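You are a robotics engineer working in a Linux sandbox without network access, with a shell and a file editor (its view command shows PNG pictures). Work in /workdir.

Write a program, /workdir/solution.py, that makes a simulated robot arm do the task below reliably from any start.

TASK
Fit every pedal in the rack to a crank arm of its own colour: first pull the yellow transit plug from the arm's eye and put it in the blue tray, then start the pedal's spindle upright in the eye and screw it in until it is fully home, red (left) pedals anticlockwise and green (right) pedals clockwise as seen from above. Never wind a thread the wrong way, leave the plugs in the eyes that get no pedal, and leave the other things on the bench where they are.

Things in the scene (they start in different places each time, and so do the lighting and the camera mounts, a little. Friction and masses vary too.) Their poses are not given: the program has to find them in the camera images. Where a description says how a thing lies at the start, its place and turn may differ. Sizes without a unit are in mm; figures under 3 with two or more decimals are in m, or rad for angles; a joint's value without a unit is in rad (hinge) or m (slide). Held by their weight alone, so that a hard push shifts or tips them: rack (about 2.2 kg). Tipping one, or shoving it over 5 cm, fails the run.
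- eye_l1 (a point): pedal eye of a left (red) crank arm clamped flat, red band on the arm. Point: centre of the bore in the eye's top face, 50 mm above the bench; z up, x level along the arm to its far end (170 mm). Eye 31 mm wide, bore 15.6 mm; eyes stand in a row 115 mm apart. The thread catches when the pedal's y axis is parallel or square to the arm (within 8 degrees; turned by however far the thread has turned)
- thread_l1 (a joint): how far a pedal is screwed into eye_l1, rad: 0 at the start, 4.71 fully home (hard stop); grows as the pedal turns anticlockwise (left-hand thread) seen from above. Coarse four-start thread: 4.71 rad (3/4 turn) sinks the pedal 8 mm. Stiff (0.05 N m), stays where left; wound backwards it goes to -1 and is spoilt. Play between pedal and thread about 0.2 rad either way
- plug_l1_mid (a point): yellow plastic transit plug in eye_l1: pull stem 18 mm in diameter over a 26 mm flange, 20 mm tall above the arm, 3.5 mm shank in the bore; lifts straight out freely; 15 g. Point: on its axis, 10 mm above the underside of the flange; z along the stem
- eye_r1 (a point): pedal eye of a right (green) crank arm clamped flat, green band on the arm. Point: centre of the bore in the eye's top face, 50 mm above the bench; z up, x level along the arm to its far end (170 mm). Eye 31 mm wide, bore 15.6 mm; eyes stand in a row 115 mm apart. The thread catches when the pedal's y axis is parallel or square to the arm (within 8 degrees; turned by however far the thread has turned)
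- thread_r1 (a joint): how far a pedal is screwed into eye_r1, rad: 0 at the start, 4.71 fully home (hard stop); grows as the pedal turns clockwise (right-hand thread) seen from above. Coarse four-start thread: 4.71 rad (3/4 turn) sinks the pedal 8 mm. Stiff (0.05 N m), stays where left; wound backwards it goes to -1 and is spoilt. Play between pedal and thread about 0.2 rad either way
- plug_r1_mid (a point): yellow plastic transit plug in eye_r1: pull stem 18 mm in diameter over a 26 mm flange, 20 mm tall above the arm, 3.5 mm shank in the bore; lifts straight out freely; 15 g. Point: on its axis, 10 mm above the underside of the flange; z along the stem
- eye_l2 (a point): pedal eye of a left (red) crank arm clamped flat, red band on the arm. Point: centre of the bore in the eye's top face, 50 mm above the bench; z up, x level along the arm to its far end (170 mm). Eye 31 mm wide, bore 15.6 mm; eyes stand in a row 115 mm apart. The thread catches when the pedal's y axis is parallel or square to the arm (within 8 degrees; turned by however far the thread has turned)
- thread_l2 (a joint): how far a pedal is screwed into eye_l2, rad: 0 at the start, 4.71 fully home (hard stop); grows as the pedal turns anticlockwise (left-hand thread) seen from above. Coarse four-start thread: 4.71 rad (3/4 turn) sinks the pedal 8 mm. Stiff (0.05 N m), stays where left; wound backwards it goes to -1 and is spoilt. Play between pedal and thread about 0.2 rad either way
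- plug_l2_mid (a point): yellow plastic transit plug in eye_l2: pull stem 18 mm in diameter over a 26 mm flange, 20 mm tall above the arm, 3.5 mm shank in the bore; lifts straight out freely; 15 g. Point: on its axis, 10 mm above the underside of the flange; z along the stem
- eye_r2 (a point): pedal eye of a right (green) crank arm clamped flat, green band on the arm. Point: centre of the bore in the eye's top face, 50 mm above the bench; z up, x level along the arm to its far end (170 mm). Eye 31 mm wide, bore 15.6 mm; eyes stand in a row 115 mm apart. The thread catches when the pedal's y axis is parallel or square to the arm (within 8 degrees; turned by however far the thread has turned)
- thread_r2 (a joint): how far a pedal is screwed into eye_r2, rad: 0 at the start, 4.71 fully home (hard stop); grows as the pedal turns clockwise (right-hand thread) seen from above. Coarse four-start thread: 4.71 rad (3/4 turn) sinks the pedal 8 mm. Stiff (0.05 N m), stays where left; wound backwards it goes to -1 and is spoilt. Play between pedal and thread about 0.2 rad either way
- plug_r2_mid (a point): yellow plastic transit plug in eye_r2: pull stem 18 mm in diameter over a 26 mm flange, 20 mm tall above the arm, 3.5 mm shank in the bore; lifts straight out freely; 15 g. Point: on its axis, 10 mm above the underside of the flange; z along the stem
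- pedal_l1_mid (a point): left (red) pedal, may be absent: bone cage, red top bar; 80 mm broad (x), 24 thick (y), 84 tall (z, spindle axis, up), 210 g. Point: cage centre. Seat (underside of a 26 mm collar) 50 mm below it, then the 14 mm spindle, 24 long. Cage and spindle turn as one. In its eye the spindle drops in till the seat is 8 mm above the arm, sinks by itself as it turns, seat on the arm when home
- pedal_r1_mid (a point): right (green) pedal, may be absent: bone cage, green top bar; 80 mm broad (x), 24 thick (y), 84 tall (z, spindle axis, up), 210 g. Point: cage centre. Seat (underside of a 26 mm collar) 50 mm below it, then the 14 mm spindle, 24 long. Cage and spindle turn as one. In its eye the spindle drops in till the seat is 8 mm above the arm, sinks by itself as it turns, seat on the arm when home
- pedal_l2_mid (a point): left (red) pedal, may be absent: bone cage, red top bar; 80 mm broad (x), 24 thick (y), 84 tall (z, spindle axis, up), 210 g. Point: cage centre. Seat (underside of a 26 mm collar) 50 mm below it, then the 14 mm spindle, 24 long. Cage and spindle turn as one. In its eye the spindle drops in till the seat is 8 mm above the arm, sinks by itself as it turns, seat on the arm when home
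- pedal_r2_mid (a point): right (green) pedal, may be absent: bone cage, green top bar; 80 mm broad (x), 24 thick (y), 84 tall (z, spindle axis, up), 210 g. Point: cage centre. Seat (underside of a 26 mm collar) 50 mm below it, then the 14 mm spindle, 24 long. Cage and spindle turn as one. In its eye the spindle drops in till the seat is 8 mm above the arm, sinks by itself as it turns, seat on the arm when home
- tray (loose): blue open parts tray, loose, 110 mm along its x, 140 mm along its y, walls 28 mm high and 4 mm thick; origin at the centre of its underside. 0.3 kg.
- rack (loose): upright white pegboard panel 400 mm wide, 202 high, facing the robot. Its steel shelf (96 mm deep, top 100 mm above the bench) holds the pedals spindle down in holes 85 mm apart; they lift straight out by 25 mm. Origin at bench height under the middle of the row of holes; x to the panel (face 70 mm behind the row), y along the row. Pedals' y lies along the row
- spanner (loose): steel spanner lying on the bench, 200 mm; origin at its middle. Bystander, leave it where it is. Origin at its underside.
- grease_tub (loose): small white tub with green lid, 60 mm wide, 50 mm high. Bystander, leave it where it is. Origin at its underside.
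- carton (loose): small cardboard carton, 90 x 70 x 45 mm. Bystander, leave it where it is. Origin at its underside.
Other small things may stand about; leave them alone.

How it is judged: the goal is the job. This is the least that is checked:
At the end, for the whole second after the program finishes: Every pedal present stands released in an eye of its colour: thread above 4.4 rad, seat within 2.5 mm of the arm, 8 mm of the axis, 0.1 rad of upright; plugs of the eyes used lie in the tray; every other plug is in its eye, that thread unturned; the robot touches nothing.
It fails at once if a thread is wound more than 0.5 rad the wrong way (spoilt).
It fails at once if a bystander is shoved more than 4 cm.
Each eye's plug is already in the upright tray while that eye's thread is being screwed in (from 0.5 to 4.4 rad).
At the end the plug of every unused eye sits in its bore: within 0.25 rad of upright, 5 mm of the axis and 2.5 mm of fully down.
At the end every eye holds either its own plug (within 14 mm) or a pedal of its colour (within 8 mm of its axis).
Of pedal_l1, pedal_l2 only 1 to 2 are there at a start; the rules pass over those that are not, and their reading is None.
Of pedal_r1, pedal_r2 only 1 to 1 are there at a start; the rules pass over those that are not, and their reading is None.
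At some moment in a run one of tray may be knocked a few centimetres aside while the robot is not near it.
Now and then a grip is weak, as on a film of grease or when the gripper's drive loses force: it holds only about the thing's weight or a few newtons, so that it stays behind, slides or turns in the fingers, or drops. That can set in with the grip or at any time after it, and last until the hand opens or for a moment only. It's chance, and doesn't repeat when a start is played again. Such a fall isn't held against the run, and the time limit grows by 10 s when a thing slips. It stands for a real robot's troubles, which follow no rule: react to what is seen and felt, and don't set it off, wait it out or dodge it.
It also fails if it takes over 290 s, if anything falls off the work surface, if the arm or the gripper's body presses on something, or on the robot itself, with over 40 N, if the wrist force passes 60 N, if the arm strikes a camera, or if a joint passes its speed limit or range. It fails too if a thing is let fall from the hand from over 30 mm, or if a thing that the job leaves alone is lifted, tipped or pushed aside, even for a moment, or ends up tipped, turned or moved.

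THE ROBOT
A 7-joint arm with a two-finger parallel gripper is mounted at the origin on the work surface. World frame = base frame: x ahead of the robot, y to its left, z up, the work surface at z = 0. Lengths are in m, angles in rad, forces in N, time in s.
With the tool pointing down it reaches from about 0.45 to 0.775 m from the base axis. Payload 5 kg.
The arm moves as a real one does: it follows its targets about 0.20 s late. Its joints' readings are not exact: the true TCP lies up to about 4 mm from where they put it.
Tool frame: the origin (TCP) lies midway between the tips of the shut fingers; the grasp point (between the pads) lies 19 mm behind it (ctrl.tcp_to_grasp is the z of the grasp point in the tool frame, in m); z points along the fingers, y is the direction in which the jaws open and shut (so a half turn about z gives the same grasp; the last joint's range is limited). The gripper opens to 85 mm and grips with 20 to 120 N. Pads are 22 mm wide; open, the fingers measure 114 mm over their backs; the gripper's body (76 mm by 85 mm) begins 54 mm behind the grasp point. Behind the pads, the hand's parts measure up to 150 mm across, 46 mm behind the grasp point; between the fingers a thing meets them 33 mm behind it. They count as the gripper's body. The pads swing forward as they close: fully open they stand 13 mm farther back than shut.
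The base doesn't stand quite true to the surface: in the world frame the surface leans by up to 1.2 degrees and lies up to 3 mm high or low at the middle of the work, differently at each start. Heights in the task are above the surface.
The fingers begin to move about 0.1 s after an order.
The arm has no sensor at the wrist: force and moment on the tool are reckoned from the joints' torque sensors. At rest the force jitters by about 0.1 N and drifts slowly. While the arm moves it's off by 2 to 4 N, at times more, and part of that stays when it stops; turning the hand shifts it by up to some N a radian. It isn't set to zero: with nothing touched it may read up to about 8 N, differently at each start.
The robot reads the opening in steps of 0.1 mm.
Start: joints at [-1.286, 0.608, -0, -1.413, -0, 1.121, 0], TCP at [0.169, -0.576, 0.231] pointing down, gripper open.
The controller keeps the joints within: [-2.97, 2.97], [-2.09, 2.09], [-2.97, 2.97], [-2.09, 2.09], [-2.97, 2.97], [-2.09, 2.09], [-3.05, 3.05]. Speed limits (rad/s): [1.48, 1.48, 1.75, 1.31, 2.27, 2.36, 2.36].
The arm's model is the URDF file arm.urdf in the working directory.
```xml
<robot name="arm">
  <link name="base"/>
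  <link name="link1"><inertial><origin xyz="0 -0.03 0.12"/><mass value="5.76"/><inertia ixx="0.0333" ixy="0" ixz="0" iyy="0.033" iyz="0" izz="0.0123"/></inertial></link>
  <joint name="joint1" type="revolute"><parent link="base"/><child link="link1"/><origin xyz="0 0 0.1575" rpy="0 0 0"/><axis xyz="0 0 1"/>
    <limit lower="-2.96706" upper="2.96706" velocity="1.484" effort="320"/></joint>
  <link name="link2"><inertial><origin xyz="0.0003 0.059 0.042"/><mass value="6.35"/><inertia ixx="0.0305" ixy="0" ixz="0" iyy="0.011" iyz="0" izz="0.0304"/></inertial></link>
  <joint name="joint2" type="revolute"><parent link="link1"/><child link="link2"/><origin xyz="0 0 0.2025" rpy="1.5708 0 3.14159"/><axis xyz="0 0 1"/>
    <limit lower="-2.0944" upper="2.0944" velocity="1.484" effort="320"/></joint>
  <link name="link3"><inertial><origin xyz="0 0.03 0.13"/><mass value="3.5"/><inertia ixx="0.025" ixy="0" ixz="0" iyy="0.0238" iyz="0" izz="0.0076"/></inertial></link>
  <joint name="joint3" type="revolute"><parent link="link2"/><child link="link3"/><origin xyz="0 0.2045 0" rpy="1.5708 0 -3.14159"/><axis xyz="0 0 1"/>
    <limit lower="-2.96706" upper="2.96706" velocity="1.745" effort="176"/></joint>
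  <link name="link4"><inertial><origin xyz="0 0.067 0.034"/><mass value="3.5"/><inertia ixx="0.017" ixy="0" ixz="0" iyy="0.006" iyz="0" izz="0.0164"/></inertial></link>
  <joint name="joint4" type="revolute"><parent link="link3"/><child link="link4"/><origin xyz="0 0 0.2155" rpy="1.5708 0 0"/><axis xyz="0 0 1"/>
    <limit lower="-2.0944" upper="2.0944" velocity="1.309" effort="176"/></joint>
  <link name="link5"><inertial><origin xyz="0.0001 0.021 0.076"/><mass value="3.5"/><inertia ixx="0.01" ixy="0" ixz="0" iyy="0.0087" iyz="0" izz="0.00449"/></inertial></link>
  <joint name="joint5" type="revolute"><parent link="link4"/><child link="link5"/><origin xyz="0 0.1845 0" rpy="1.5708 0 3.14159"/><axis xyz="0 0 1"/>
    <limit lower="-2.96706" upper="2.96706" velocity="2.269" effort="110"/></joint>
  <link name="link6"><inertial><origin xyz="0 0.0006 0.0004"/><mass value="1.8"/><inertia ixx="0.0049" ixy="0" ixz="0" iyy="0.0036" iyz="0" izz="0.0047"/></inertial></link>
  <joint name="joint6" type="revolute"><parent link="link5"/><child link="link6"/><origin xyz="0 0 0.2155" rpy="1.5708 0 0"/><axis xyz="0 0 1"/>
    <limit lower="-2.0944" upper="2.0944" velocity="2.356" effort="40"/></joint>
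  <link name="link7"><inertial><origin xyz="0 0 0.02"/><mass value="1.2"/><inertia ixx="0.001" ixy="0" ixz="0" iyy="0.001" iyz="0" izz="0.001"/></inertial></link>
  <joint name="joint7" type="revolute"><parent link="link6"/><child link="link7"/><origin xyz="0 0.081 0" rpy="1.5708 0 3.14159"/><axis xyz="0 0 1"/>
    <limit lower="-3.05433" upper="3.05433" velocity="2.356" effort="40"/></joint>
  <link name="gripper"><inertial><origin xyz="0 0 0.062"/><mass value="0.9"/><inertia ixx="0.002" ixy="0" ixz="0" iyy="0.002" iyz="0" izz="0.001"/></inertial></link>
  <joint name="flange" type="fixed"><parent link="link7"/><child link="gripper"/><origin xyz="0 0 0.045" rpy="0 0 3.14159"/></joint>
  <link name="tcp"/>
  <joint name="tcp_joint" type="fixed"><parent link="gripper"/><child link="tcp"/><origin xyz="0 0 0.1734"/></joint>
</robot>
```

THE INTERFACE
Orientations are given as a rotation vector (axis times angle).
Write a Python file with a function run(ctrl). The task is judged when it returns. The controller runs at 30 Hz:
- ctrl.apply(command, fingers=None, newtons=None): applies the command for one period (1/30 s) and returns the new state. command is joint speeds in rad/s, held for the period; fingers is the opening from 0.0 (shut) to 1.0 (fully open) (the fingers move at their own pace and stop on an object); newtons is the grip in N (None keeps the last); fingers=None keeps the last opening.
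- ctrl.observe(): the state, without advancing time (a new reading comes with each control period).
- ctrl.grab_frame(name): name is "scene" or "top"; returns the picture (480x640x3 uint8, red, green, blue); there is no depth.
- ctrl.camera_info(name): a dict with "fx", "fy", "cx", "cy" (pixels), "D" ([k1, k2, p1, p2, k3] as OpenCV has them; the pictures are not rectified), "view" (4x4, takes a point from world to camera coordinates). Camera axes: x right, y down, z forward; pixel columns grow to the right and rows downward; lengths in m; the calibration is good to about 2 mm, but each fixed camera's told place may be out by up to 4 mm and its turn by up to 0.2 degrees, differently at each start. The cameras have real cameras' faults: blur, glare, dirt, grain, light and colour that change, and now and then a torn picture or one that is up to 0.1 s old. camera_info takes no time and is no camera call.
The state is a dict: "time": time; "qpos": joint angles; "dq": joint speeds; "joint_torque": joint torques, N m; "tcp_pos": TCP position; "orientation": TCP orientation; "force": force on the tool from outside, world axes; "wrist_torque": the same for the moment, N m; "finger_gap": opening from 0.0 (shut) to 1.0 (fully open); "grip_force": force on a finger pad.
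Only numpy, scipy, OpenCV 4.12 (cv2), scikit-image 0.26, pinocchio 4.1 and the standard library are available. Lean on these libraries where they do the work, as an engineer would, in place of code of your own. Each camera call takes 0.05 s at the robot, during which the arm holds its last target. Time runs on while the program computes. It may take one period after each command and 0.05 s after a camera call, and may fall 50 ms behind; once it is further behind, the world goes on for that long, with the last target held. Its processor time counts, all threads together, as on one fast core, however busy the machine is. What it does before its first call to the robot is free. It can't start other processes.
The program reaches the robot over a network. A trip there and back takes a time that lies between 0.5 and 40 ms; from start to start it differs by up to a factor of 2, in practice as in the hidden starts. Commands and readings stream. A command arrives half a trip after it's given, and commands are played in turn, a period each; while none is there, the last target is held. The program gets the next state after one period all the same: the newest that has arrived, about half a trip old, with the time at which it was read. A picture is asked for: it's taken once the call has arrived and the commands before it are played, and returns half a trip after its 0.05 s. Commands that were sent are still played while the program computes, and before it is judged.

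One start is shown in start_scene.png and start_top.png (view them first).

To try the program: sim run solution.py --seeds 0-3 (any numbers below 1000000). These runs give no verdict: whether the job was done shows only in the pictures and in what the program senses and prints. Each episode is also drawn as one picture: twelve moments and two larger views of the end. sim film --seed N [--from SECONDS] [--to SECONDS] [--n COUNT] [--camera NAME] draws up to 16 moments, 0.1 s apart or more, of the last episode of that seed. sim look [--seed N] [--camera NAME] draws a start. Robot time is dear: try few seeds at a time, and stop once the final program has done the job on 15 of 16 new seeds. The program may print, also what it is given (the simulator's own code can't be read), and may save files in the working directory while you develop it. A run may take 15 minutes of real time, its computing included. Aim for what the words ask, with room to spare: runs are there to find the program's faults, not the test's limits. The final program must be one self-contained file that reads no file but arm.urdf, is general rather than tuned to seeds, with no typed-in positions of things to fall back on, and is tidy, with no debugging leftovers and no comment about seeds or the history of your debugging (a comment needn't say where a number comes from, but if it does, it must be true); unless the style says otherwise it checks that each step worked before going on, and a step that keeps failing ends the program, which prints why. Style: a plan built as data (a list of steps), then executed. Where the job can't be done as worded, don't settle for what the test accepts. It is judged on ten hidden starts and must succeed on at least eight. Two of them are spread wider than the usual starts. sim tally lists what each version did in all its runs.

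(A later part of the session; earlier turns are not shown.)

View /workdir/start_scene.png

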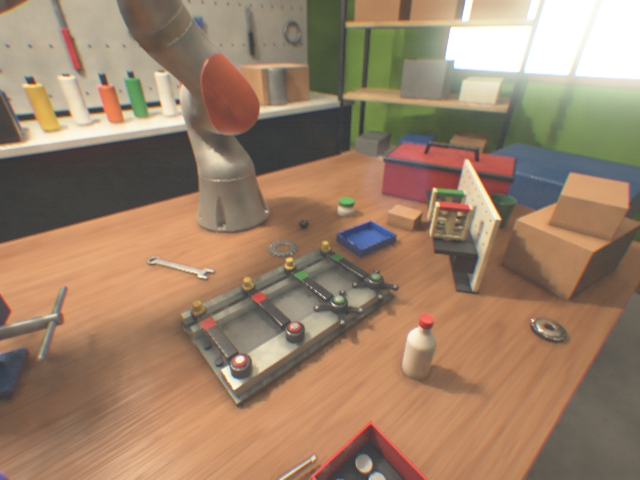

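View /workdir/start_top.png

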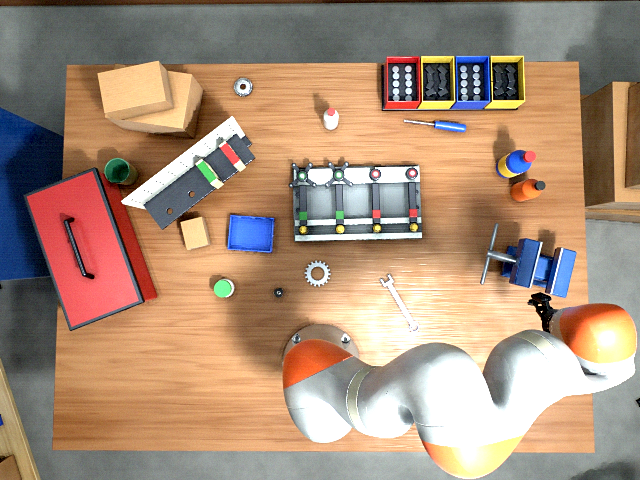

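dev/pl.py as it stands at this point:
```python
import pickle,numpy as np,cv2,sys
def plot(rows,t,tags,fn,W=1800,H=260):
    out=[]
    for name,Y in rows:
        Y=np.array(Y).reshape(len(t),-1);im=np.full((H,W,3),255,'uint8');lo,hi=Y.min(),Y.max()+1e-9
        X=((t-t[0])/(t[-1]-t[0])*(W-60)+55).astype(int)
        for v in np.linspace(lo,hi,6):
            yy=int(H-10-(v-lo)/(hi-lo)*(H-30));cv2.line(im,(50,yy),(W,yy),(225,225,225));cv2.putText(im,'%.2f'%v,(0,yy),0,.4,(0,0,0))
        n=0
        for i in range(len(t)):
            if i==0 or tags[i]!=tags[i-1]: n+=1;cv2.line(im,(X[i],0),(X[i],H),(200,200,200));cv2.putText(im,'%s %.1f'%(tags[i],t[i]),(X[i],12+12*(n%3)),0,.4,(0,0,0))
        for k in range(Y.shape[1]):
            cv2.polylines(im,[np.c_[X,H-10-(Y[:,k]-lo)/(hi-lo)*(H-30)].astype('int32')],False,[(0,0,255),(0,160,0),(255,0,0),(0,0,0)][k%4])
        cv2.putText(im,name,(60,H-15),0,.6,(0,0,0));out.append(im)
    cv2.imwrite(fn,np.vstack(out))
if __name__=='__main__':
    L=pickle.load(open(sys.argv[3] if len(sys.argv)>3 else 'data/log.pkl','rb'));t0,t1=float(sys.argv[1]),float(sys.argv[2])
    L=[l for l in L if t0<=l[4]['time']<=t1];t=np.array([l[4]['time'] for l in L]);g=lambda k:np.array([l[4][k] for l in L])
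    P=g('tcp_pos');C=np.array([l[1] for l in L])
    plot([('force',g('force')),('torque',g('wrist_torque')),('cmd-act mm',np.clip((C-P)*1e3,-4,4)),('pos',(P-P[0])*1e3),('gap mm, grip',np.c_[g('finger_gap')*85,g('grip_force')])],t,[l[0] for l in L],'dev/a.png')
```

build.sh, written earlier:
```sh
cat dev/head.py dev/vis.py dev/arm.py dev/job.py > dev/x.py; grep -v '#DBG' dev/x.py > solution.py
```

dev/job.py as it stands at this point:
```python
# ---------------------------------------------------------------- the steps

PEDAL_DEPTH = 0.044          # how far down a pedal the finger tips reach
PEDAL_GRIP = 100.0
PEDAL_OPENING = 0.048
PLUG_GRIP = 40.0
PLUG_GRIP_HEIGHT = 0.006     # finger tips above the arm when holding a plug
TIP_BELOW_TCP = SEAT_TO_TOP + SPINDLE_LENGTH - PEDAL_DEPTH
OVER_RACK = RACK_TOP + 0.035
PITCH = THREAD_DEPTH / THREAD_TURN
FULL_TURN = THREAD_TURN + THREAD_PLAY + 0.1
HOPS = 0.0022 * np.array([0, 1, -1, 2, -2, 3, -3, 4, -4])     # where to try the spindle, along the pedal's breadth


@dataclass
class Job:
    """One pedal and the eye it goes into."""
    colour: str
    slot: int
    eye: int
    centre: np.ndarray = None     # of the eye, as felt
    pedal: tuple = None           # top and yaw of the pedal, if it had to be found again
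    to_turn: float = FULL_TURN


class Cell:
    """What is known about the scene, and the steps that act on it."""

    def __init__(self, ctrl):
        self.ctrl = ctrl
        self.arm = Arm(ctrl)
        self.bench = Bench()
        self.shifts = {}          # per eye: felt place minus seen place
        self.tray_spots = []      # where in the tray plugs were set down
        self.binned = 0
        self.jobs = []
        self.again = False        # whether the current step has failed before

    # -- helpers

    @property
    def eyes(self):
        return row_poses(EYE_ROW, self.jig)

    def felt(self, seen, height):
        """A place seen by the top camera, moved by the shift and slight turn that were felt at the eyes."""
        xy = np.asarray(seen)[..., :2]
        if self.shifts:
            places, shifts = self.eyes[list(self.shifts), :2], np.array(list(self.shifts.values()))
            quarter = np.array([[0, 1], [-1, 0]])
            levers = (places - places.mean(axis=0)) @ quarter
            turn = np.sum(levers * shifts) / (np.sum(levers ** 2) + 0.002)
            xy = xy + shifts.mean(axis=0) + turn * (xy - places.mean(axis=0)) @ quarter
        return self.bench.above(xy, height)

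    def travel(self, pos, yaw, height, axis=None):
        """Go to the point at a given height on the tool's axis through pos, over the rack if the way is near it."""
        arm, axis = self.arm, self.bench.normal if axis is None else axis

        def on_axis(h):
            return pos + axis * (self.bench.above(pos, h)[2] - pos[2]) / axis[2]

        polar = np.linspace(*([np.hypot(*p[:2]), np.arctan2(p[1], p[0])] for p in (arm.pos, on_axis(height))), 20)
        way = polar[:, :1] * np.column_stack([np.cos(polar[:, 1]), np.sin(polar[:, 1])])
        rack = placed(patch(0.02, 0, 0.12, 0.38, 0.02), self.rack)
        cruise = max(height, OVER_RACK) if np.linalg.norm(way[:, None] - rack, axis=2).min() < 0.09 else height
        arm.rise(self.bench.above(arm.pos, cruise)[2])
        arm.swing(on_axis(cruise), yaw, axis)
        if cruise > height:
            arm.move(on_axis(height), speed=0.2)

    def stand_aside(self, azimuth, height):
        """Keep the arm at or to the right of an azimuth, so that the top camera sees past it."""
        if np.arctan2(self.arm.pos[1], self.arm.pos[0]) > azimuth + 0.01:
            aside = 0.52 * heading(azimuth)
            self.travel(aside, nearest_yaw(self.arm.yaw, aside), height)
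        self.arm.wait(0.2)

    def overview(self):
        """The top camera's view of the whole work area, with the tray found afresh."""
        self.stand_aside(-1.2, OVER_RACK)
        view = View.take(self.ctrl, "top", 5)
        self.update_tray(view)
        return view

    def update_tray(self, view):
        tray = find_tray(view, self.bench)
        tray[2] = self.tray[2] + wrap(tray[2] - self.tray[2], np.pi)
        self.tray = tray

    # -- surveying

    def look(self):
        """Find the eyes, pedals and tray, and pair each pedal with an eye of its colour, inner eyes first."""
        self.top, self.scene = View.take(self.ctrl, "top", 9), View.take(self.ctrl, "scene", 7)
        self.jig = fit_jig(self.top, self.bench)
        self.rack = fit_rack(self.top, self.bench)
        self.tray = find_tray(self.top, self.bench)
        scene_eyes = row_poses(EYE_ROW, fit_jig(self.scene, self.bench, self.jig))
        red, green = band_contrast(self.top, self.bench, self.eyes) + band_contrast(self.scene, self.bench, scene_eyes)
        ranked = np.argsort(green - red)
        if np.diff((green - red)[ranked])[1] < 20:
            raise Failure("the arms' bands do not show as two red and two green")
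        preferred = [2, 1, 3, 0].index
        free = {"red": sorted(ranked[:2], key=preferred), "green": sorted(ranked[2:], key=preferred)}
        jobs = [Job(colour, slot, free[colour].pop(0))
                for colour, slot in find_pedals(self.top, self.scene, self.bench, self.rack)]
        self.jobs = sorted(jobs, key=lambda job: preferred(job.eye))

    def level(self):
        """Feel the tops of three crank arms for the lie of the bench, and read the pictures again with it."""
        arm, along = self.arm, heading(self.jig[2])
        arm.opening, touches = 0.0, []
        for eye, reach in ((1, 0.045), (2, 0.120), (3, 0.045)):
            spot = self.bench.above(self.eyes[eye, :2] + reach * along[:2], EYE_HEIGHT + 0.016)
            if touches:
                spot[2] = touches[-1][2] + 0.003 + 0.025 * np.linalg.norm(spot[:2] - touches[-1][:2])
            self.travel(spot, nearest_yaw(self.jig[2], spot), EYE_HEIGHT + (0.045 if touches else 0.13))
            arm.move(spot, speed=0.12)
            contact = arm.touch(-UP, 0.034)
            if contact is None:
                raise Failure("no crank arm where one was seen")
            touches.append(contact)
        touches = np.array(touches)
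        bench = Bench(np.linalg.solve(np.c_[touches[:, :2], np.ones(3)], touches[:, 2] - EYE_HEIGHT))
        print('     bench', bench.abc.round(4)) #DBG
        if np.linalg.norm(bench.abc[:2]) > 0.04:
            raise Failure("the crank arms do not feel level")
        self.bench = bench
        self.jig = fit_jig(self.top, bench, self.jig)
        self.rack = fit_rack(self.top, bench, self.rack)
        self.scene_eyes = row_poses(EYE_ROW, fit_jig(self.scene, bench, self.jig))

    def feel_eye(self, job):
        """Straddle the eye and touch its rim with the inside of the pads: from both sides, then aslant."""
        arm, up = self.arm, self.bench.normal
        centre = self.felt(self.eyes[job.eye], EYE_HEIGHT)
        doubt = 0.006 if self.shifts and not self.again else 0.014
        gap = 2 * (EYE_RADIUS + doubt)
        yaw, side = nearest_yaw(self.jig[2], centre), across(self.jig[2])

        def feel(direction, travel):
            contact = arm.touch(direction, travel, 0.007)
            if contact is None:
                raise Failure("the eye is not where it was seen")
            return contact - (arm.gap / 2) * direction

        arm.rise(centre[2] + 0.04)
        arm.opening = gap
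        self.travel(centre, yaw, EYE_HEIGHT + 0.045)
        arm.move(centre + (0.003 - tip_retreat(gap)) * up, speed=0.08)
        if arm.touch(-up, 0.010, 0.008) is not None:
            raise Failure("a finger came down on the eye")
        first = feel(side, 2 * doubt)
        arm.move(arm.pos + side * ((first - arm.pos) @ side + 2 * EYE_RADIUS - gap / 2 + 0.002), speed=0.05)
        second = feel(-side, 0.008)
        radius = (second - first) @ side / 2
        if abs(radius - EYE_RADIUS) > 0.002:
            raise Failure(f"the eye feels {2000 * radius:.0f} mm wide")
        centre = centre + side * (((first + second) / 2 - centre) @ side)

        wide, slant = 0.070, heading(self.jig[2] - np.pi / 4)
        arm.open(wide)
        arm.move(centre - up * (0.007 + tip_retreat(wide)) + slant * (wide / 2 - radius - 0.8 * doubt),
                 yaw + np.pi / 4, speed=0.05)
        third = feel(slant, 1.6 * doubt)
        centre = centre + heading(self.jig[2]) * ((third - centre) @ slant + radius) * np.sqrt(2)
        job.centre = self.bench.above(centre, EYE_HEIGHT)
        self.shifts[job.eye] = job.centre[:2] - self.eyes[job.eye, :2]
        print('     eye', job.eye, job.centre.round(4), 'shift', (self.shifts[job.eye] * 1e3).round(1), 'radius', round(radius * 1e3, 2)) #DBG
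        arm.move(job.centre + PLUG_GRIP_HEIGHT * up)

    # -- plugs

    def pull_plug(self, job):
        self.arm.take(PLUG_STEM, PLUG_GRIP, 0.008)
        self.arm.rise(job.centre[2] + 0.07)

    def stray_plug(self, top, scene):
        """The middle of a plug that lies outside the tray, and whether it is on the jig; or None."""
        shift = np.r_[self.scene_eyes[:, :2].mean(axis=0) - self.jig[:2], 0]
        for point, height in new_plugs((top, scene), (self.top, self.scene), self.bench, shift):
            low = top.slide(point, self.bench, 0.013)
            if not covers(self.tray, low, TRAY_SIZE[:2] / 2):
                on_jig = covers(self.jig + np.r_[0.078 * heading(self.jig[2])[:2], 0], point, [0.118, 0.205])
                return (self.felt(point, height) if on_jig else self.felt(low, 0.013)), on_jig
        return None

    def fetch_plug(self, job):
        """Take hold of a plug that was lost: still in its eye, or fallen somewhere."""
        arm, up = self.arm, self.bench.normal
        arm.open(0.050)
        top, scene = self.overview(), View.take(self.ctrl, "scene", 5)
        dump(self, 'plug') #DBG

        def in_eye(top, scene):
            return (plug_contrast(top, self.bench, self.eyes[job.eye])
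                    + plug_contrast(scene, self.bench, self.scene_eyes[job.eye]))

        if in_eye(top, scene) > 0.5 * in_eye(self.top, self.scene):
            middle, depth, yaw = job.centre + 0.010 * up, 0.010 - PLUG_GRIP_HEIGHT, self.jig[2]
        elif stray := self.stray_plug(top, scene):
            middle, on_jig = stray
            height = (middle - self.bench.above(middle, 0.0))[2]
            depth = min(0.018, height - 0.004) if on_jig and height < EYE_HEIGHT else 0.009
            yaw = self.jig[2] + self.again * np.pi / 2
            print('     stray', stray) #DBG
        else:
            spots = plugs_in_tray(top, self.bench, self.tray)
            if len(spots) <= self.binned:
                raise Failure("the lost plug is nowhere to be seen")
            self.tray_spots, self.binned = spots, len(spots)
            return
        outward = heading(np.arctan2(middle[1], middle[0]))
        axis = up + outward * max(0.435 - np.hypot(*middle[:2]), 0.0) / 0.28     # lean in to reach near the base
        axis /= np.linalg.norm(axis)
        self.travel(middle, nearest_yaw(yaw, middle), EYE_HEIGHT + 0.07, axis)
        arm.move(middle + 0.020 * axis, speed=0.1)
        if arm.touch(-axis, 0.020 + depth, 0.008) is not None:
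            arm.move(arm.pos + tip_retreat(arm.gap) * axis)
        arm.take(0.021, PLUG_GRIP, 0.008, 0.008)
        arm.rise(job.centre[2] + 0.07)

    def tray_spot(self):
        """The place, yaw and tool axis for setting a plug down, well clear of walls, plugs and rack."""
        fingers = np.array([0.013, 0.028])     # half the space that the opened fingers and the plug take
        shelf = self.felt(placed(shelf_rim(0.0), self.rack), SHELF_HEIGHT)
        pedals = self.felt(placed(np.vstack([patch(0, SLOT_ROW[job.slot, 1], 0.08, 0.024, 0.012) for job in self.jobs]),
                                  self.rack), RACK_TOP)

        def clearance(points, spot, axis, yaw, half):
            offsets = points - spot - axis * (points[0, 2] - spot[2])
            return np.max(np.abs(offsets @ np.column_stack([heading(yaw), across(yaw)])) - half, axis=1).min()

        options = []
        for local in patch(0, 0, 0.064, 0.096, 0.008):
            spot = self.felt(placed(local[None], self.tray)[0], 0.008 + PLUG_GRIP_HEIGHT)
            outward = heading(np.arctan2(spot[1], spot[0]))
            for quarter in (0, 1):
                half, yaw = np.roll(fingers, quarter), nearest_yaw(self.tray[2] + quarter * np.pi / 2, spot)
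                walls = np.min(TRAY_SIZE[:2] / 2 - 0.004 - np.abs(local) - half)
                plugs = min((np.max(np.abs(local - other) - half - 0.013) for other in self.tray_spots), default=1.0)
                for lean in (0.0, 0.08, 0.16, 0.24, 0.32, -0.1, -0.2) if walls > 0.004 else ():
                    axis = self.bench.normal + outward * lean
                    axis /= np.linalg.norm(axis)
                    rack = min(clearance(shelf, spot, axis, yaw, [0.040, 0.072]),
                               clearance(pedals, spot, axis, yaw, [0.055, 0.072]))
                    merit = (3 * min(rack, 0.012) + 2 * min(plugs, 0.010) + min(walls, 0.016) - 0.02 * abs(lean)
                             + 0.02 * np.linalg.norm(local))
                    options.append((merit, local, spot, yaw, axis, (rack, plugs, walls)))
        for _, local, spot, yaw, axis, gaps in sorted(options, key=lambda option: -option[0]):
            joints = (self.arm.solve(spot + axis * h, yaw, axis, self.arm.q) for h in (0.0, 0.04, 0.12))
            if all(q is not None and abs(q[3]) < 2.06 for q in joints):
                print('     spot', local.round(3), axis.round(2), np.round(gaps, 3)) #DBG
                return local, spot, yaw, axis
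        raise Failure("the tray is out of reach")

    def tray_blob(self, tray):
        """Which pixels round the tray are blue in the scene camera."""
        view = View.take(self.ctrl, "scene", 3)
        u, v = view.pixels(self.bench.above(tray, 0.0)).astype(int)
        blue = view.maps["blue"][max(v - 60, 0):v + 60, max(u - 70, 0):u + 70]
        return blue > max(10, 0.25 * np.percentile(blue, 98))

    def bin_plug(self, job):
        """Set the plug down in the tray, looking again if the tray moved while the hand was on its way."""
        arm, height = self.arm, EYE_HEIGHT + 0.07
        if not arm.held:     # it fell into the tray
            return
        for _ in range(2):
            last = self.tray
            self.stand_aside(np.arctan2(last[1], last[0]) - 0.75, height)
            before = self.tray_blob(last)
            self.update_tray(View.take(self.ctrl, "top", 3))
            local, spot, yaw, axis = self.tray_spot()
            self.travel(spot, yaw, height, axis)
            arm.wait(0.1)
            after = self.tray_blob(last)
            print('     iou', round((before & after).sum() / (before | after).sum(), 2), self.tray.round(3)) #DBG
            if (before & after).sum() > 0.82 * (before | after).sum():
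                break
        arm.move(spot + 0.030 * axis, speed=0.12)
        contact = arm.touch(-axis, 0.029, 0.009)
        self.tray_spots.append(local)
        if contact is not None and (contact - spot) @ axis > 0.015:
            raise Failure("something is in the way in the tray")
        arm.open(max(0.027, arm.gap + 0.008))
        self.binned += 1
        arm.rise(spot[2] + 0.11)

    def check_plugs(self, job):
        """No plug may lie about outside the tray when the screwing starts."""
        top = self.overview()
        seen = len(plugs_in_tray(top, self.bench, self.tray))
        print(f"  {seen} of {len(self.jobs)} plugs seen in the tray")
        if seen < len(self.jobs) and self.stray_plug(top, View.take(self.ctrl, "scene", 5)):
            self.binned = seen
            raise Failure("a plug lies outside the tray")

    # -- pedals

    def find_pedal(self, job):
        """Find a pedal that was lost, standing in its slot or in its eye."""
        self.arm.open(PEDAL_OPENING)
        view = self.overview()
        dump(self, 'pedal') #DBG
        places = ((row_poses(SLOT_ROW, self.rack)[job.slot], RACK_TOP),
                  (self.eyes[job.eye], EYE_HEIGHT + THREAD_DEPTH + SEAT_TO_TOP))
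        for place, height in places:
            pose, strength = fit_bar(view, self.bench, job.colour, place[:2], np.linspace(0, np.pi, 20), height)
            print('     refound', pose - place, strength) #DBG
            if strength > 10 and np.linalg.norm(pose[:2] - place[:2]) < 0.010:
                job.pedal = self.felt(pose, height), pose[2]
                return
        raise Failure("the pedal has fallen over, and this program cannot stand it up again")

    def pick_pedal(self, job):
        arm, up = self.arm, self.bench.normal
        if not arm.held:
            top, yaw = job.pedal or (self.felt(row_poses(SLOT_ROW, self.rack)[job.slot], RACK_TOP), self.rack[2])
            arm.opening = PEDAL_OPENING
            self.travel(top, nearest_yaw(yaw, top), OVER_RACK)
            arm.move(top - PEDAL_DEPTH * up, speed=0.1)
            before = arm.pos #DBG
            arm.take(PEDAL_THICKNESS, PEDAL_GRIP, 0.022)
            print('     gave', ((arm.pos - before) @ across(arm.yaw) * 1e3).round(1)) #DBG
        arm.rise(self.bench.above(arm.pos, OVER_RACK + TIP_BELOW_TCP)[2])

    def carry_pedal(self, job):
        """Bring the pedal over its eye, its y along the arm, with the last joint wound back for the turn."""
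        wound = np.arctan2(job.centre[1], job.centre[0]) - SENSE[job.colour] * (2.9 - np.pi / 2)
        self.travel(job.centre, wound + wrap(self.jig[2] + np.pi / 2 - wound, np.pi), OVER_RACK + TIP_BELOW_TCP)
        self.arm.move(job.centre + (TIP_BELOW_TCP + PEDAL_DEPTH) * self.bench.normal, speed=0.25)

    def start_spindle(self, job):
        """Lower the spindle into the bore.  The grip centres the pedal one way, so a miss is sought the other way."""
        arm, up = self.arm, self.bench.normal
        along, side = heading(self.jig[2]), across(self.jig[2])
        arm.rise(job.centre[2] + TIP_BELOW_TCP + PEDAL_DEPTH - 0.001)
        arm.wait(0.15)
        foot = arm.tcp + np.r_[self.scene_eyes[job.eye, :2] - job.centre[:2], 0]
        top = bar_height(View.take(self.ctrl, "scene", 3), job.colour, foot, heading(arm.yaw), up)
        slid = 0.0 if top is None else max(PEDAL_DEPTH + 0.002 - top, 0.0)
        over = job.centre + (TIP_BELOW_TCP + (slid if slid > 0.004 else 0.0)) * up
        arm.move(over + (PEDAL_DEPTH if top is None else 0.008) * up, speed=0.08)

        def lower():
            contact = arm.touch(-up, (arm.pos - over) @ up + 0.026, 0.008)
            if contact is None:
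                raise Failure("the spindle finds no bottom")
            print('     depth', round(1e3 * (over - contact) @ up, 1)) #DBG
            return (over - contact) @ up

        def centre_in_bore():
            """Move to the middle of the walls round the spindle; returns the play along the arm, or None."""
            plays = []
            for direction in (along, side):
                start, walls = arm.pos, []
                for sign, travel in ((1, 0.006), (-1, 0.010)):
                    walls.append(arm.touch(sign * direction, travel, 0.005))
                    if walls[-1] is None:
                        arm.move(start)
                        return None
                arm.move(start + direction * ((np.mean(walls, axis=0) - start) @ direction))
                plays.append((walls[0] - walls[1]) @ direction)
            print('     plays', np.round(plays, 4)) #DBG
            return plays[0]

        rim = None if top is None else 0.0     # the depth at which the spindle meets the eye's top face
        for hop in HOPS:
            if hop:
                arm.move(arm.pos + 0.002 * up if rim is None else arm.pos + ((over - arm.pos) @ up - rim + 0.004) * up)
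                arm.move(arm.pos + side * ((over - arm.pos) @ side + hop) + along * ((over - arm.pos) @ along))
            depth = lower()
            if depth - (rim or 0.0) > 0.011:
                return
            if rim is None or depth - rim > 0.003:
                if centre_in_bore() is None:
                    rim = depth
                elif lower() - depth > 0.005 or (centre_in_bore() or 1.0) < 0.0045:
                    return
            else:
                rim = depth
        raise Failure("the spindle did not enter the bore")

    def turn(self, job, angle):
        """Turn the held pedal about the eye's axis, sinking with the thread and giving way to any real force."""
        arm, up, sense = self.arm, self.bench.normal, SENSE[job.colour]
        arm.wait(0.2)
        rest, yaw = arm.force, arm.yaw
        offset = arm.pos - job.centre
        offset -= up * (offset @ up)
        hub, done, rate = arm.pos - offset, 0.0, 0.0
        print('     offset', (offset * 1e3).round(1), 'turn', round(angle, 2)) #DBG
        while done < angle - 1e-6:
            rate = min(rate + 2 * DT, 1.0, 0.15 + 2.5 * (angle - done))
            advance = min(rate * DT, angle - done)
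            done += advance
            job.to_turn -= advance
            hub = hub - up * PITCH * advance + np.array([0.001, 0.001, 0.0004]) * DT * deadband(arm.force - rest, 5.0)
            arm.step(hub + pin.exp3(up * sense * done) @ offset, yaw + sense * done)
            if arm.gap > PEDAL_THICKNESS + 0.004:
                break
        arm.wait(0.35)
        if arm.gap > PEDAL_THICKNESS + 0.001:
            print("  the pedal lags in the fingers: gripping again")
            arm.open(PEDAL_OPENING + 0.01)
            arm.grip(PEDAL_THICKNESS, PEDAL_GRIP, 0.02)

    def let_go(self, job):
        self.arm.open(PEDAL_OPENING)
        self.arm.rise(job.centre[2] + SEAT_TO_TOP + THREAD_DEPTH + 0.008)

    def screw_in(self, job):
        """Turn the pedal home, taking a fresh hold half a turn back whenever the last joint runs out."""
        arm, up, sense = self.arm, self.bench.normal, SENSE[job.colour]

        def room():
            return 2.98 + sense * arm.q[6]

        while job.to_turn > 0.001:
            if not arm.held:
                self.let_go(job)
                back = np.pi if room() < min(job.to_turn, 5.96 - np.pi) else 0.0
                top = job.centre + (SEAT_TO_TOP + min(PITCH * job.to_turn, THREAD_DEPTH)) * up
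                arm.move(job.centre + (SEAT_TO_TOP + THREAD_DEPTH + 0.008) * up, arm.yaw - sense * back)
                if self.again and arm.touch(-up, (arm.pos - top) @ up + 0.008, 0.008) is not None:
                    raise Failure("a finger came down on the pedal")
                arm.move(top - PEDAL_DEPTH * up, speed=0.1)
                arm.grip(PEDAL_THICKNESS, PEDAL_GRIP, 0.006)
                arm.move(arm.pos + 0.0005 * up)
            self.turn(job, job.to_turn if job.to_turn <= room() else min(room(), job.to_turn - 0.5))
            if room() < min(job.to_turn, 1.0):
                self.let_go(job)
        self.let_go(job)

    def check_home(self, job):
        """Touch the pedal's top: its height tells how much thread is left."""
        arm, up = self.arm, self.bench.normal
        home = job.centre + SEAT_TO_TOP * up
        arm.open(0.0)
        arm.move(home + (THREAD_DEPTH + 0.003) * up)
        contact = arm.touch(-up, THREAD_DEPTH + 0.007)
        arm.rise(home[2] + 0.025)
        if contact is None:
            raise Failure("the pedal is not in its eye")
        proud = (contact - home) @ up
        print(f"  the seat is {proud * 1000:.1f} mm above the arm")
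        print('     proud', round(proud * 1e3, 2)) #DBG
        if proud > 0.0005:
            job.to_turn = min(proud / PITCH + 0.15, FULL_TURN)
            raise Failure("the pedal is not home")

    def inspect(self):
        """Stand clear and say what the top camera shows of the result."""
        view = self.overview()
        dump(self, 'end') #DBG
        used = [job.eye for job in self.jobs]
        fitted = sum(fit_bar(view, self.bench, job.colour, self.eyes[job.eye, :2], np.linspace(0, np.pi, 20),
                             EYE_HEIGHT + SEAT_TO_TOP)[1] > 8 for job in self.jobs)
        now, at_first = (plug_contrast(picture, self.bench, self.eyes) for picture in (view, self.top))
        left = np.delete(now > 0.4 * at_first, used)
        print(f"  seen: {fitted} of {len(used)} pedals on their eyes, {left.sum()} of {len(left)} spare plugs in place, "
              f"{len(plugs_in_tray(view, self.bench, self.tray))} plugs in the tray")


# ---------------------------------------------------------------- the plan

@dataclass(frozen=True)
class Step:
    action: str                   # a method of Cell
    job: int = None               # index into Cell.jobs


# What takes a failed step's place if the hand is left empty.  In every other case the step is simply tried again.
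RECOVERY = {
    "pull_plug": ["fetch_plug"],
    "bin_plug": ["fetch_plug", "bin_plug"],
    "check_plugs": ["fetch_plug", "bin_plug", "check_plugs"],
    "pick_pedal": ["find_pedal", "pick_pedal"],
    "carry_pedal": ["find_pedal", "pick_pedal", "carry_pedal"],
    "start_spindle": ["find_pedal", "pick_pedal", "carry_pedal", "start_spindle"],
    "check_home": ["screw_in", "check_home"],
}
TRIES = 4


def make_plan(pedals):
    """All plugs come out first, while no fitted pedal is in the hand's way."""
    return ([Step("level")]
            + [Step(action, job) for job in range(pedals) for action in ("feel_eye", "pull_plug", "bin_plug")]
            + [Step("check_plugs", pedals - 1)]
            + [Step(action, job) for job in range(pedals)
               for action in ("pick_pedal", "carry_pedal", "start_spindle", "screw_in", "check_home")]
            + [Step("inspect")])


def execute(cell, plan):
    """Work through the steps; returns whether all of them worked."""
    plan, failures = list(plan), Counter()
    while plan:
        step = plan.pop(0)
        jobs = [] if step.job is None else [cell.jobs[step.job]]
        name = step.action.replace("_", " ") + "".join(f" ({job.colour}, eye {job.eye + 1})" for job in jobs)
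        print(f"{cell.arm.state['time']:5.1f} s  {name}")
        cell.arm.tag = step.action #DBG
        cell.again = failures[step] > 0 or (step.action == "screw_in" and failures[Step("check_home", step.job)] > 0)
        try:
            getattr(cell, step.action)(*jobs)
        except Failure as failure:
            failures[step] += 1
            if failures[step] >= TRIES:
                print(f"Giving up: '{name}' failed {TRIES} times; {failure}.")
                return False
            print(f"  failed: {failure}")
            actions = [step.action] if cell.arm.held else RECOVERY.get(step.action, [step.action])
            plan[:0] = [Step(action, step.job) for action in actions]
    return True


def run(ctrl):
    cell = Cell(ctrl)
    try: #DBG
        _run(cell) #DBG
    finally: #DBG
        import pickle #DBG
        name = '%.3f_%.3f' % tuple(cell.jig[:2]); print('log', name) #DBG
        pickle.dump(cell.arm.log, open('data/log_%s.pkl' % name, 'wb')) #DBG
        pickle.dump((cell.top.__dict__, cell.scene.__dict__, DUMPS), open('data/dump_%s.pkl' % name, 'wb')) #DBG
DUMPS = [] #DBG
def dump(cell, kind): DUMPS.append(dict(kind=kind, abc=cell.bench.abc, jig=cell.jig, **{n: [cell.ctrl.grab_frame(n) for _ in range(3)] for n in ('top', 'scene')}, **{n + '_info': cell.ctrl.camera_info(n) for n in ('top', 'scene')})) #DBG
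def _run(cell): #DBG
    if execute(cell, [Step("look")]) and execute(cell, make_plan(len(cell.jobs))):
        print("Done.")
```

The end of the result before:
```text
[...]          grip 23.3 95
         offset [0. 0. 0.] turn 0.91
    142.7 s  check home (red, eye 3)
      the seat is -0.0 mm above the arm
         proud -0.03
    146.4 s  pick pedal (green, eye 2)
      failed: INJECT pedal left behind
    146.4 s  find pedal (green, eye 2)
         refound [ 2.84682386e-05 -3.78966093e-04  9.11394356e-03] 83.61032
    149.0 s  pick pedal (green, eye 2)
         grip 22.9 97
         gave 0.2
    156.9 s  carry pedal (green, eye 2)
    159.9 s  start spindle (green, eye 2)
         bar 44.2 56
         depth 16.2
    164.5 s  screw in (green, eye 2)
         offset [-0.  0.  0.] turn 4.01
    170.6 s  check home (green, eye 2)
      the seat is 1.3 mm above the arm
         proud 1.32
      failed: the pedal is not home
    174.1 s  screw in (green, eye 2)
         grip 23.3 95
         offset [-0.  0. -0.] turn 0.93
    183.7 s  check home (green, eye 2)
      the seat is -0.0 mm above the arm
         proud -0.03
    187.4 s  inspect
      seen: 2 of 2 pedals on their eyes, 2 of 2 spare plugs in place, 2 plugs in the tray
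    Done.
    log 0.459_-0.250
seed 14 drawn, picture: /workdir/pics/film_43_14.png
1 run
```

```bash
cd /workdir; sim film --seed 13 --from 115 --to 120 --n 8; python3 dev/pl.py 114 121 data/log_0.512_-0.222.pkl
```

View /workdir/pics/film_42_13.png

```text
picture: /workdir/pics/part_2_13.png
```

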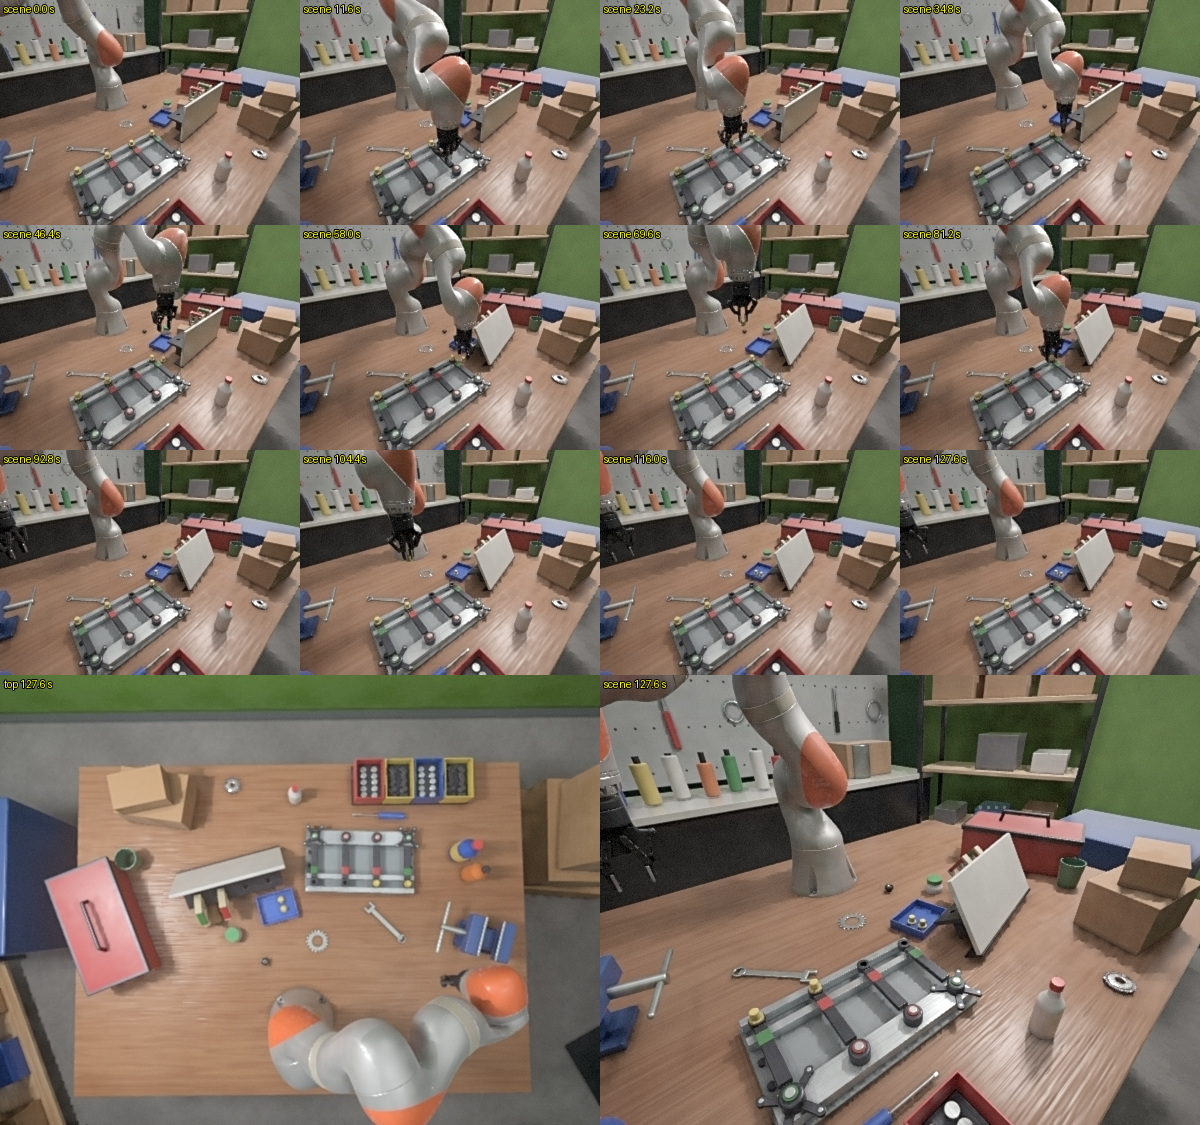

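```bash
cd /workdir; python3 - <<'E'
s=open('dev/job.py').read()
a=s.index('    def tray_spot');b=s.index('    def tray_blob')
s=s[:a]+'''    def tray_spot(self):
        """Where in the tray to set a plug down, and the hand's pose for it: well clear of walls, plugs and rack."""
        fingers = np.array([0.013, 0.028])     # half the space that the opened fingers and the plug take
        options = []
        for local in patch(0, 0, 0.064, 0.096, 0.008):
            spot = self.felt(placed(local[None], self.tray)[0], 0.008 + PLUG_GRIP_HEIGHT)
            for quarter in (0, 1):
                half = np.roll(fingers, quarter)
                walls = np.min(TRAY_SIZE[:2] / 2 - 0.004 - np.abs(local) - half)
                plugs = min((np.max(np.abs(local - other) - half - 0.013) for other in self.tray_spots), default=1.0)
                if walls > 0.004:
                    merit = 2 * min(plugs, 0.010) + min(walls, 0.016) + 0.02 * np.linalg.norm(local)
                    options.append((merit, spot, self.tray[2] + quarter * np.pi / 2, local))
        return self.best_approach(options)

'''+s[b:]
s=s.replace("local, spot, yaw, axis = self.tray_spot()","spot, yaw, axis, local = self.tray_spot()")
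s=s.replace('''    def stand_aside''','''    def best_approach(self, options):
        """Of some (merit, place, yaw, note) low on the bench, the best that the hand can reach clear of the rack.

        The tool may lean for it.  Returns the place, the yaw, the tool's axis and the note.
        """
        pedals = [patch(0, SLOT_ROW[job.slot, 1], 0.08, 0.024, 0.012) for job in self.jobs]
        tall = self.felt(placed(np.vstack(pedals + [patch(0.076, 0, 0.012, 0.40, 0.02)]), self.rack), RACK_TOP)
        shelf = self.felt(placed(shelf_rim(0.0), self.rack), SHELF_HEIGHT)
        leans = np.vstack([[0, 0], ring(0.08, 8), ring(0.16, 8), ring(0.24, 8), ring(0.32, 8)])
        axes = self.bench.normal + np.pad(leans, ((0, 0), (0, 1)))
        axes /= np.linalg.norm(axes, axis=1, keepdims=True)

        def clearance(points, place, yaw, half):
            offsets = points - place - axes[:, None] * (points[0, 2] - place[2])
            return np.max(np.abs(offsets @ np.column_stack([heading(yaw), across(yaw)])) - half, axis=2).min(axis=1)

        ranked = []
        for merit, place, yaw, note in options:
            gaps = np.minimum(clearance(shelf, place, yaw, [0.040, 0.072]), clearance(tall, place, yaw, [0.055, 0.072]))
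            merits = merit + 3 * np.minimum(gaps, 0.014) - 0.03 * np.linalg.norm(leans, axis=1)
            ranked += [(merits[i], place, nearest_yaw(yaw, place), axes[i], note) for i in np.flatnonzero(gaps > 0)]
        for _, place, yaw, axis, note in sorted(ranked, key=lambda option: -option[0]):
            if np.hypot(*(place + 0.3 * axis)[:2]) > 0.41:     # nearer the base the elbow cannot fold enough
                joints = (self.arm.solve(place + axis * h, yaw, axis, self.arm.q) for h in (0.0, 0.04, 0.12))
                if all(q is not None and abs(q[3]) < 2.06 for q in joints):
                    print('     approach', np.round(note, 3), axis.round(2), round(_, 3)) #DBG
                    return place, yaw, axis, note
        raise Failure("the hand cannot get there")

    def stand_aside''')
a=s.index("        outward = heading(np.arctan2(middle[1]");b=s.index("        arm.move(middle + 0.020 * axis")
s=s[:a]+'''        options = [(0.01 * (quarter == self.again), middle, self.jig[2] + quarter * np.pi / 2, 0) for quarter in quarters]
        _, yaw, axis, _ = self.best_approach(options)
        self.travel(middle, yaw, EYE_HEIGHT + 0.07, axis)
'''+s[b:]
s=s.replace("middle, depth, yaw = job.centre + 0.010 * up, 0.010 - PLUG_GRIP_HEIGHT, self.jig[2]","middle, depth, quarters = job.centre + 0.010 * up, 0.010 - PLUG_GRIP_HEIGHT, (0, 1)")
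s=s.replace("            yaw = self.jig[2] + self.again * np.pi / 2\n","")
s=s.replace("middle, depth, quarters = job.centre + 0.010 * up, 0.010 - PLUG_GRIP_HEIGHT, (0, 1)","middle, depth = job.centre + 0.010 * up, 0.010 - PLUG_GRIP_HEIGHT").replace("for quarter in quarters","for quarter in (0, 1)")
s=s.replace("preferred = [2, 1, 3, 0].index\n","""crowded = np.linalg.norm(placed(shelf_rim(0.0), self.rack) - self.eyes[3, :2], axis=1).min() < 0.11
        self.roomiest = [1, 2, 0, 3] if crowded else [2, 1, 3, 0]
        preferred = self.roomiest.index
""").replace("for eye, reach in ((1, 0.045), (2, 0.120), (3, 0.045)):","for eye, reach in zip(sorted(self.roomiest[:3]), (0.045, 0.120, 0.045)):")
s=s.replace("inner eyes first","the roomiest first")
open('dev/job.py','w').write(s)
E
sh dev/build.sh; (cat dev/x.py; echo MODE=0; cat dev/inj.py) > dev/y0.py; sim run dev/y0.py --seeds 13; sim run dev/x.py --seeds 19
```

```text
seed 13: ran (198.82 s, 2.02 s of it while the program computed)
  peaks (forces smoothed over 0.04 s; joint_speed as a share of its limit): {'wrist_N': 17.17, 'joint_speed': 0.69}
  printed:
      0.0 s  look
         votes [0 1 1 1] [  0.   0. 185.   0.] [  0.   0.   0. 107.]
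      0.0 s  level
         bench [-0.0116  0.0055  0.0027]
     15.9 s  feel eye (red, eye 3)
         eye 2 [ 0.5112 -0.1633  0.0459] shift [-3.1  1.3] radius 14.67
     28.4 s  pull plug (red, eye 3)
         grip 16.1 39
     30.9 s  bin plug (red, eye 3)
      failed: INJECT plug put aside
     39.6 s  fetch plug (red, eye 3)
         cand [0.52  0.022] 63 51 0.019
         stray (array([0.51750356, 0.02340756, 0.0098426 ]), np.False_)
         approach 0 [-0.15 -0.17  0.97] 0.035
         grip 16.2 44
     56.2 s  bin plug (red, eye 3)
         approach [-0.014 -0.022] [ 0.01 -0.01  1.  ] 0.079
         iou 0.98 [0.427 0.088 0.265]
     70.1 s  feel eye (green, eye 4)
         eye 3 [ 0.5143 -0.0482  0.0465] shift [-4.   1.4] radius 14.67
     81.5 s  pull plug (green, eye 4)
      failed: INJECT plug left behind
     82.5 s  fetch plug (green, eye 4)
         approach 0 [ 0.01 -0.01  1.  ] 0.052
         grip 16.1 39
     95.2 s  bin plug (green, eye 4)
         approach [0.023 0.022] [-0.07 -0.01  1.  ] 0.072
         iou 0.97 [0.427 0.088 0.266]
    106.0 s  check plugs (green, eye 4)
      2 of 2 plugs seen in the tray
    109.2 s  pick pedal (red, eye 3)
         grip 22.9 97
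         gave -0.1
    116.8 s  carry pedal (red, eye 3)
    119.2 s  start spindle (red, eye 3)
         bar 47.7 79
         depth 0.3
         depth 0.1
         depth 16.0
    127.2 s  screw in (red, eye 3)
         offset [-0.1 -2.2 -0. ] turn 4.27
         grip 23.8 9
         offset [-0.  0. -0.] turn 0.74
    141.6 s  check home (red, eye 3)
      the seat is -0.0 mm above the arm
         proud -0.04
    145.3 s  pick pedal (green, eye 4)
      failed: INJECT pedal left behind
    145.3 s  find pedal (green, eye 4)
         refound [-1.61459021e-05 -1.53932336e-04  4.05355034e-03] 70.516174
    148.1 s  pick pedal (green, eye 4)
         grip 22.9 98
         gave -0.1
    156.2 s  carry pedal (green, eye 4)
    158.9 s  start spindle (green, eye 4)
         bar 48.3 29
         depth 4.3
         plays [0.0043 0.0045]
         depth 16.1
    169.2 s  screw in (green, eye 4)
         offset [ 0.8 -1.6 -0. ] turn 4.01
    175.3 s  check home (green, eye 4)
      the seat is 1.3 mm above the arm
         proud 1.33
      failed: the pedal is not home
    178.7 s  screw in (green, eye 4)
         grip 23.8 92
         offset [-0. -0. -0.] turn 0.93
    190.3 s  check home (green, eye 4)
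      the seat is -0.0 mm above the arm
         proud -0.04
    194.0 s  inspect
      seen: 2 of 2 pedals on their eyes, 2 of 2 spare plugs in place, 2 plugs in the tray
    Done.
    log 0.512_-0.222
seed 13 drawn, picture: /workdir/pics/film_44_13.png
1 run
seed 19: ran (137.33 s, 1.27 s of it while the program computed)
  peaks (forces smoothed over 0.04 s; joint_speed as a share of its limit): {'wrist_N': 18.7, 'joint_speed': 0.69}
  printed:
      0.0 s  look
         votes [1 0 0 1] [290.   0.   0.   0.] [  0.   0.   0. 133.]
      0.0 s  level
         bench [ 0.0102  0.0098 -0.007 ]
     15.3 s  feel eye (green, eye 2)
         eye 1 [ 0.518  -0.1328  0.047 ] shift [-2.4 -1.6] radius 14.63
     27.5 s  pull plug (green, eye 2)
         grip 16.1 39
     30.0 s  bin plug (green, eye 2)
         approach [-0.014 -0.022] [-0.01 -0.01  1.  ] 0.079
         iou 0.86 [ 0.459  0.211 -0.28 ]
     38.8 s  feel eye (red, eye 3)
         eye 2 [ 0.5245 -0.0178  0.0482] shift [-2.4 -1.5] radius 14.67
     50.3 s  pull plug (red, eye 3)
         grip 16.1 39
     52.8 s  bin plug (red, eye 3)
         approach [ 0.023 -0.031] [-0.17 -0.01  0.99] 0.061
         iou 0.84 [ 0.459  0.211 -0.283]
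     62.1 s  check plugs (red, eye 3)
      2 of 2 plugs seen in the tray
     65.4 s  pick pedal (green, eye 2)
         grip 23.8 15
      the grip is weak: gripping again
         grip 22.9 98
         gave -0.1
     75.3 s  carry pedal (green, eye 2)
     78.1 s  start spindle (green, eye 2)
         bar 46.0 46
         depth 16.5
     82.7 s  screw in (green, eye 2)
         offset [-0. -0.  0.] turn 4.51
         grip 23.6 92
         offset [ 0. -0.  0.] turn 0.5
     97.1 s  check home (green, eye 2)
      the seat is -0.1 mm above the arm
         proud -0.1
    100.8 s  pick pedal (red, eye 3)
         grip 22.9 98
         gave -0.1
    107.3 s  carry pedal (red, eye 3)
    109.8 s  start spindle (red, eye 3)
         bar 48.2 91
         depth 16.3
    114.4 s  screw in (red, eye 3)
         offset [0. 0. 0.] turn 4.51
         grip 23.6 94
         offset [0. 0. 0.] turn 0.5
    128.8 s  check home (red, eye 3)
      the seat is -0.1 mm above the arm
         proud -0.06
    132.5 s  inspect
      seen: 2 of 2 pedals on their eyes, 2 of 2 spare plugs in place, 2 plugs in the tray
    Done.
    log 0.524_-0.074
seed 19 drawn, picture: /workdir/pics/film_45_19.png
1 run
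```

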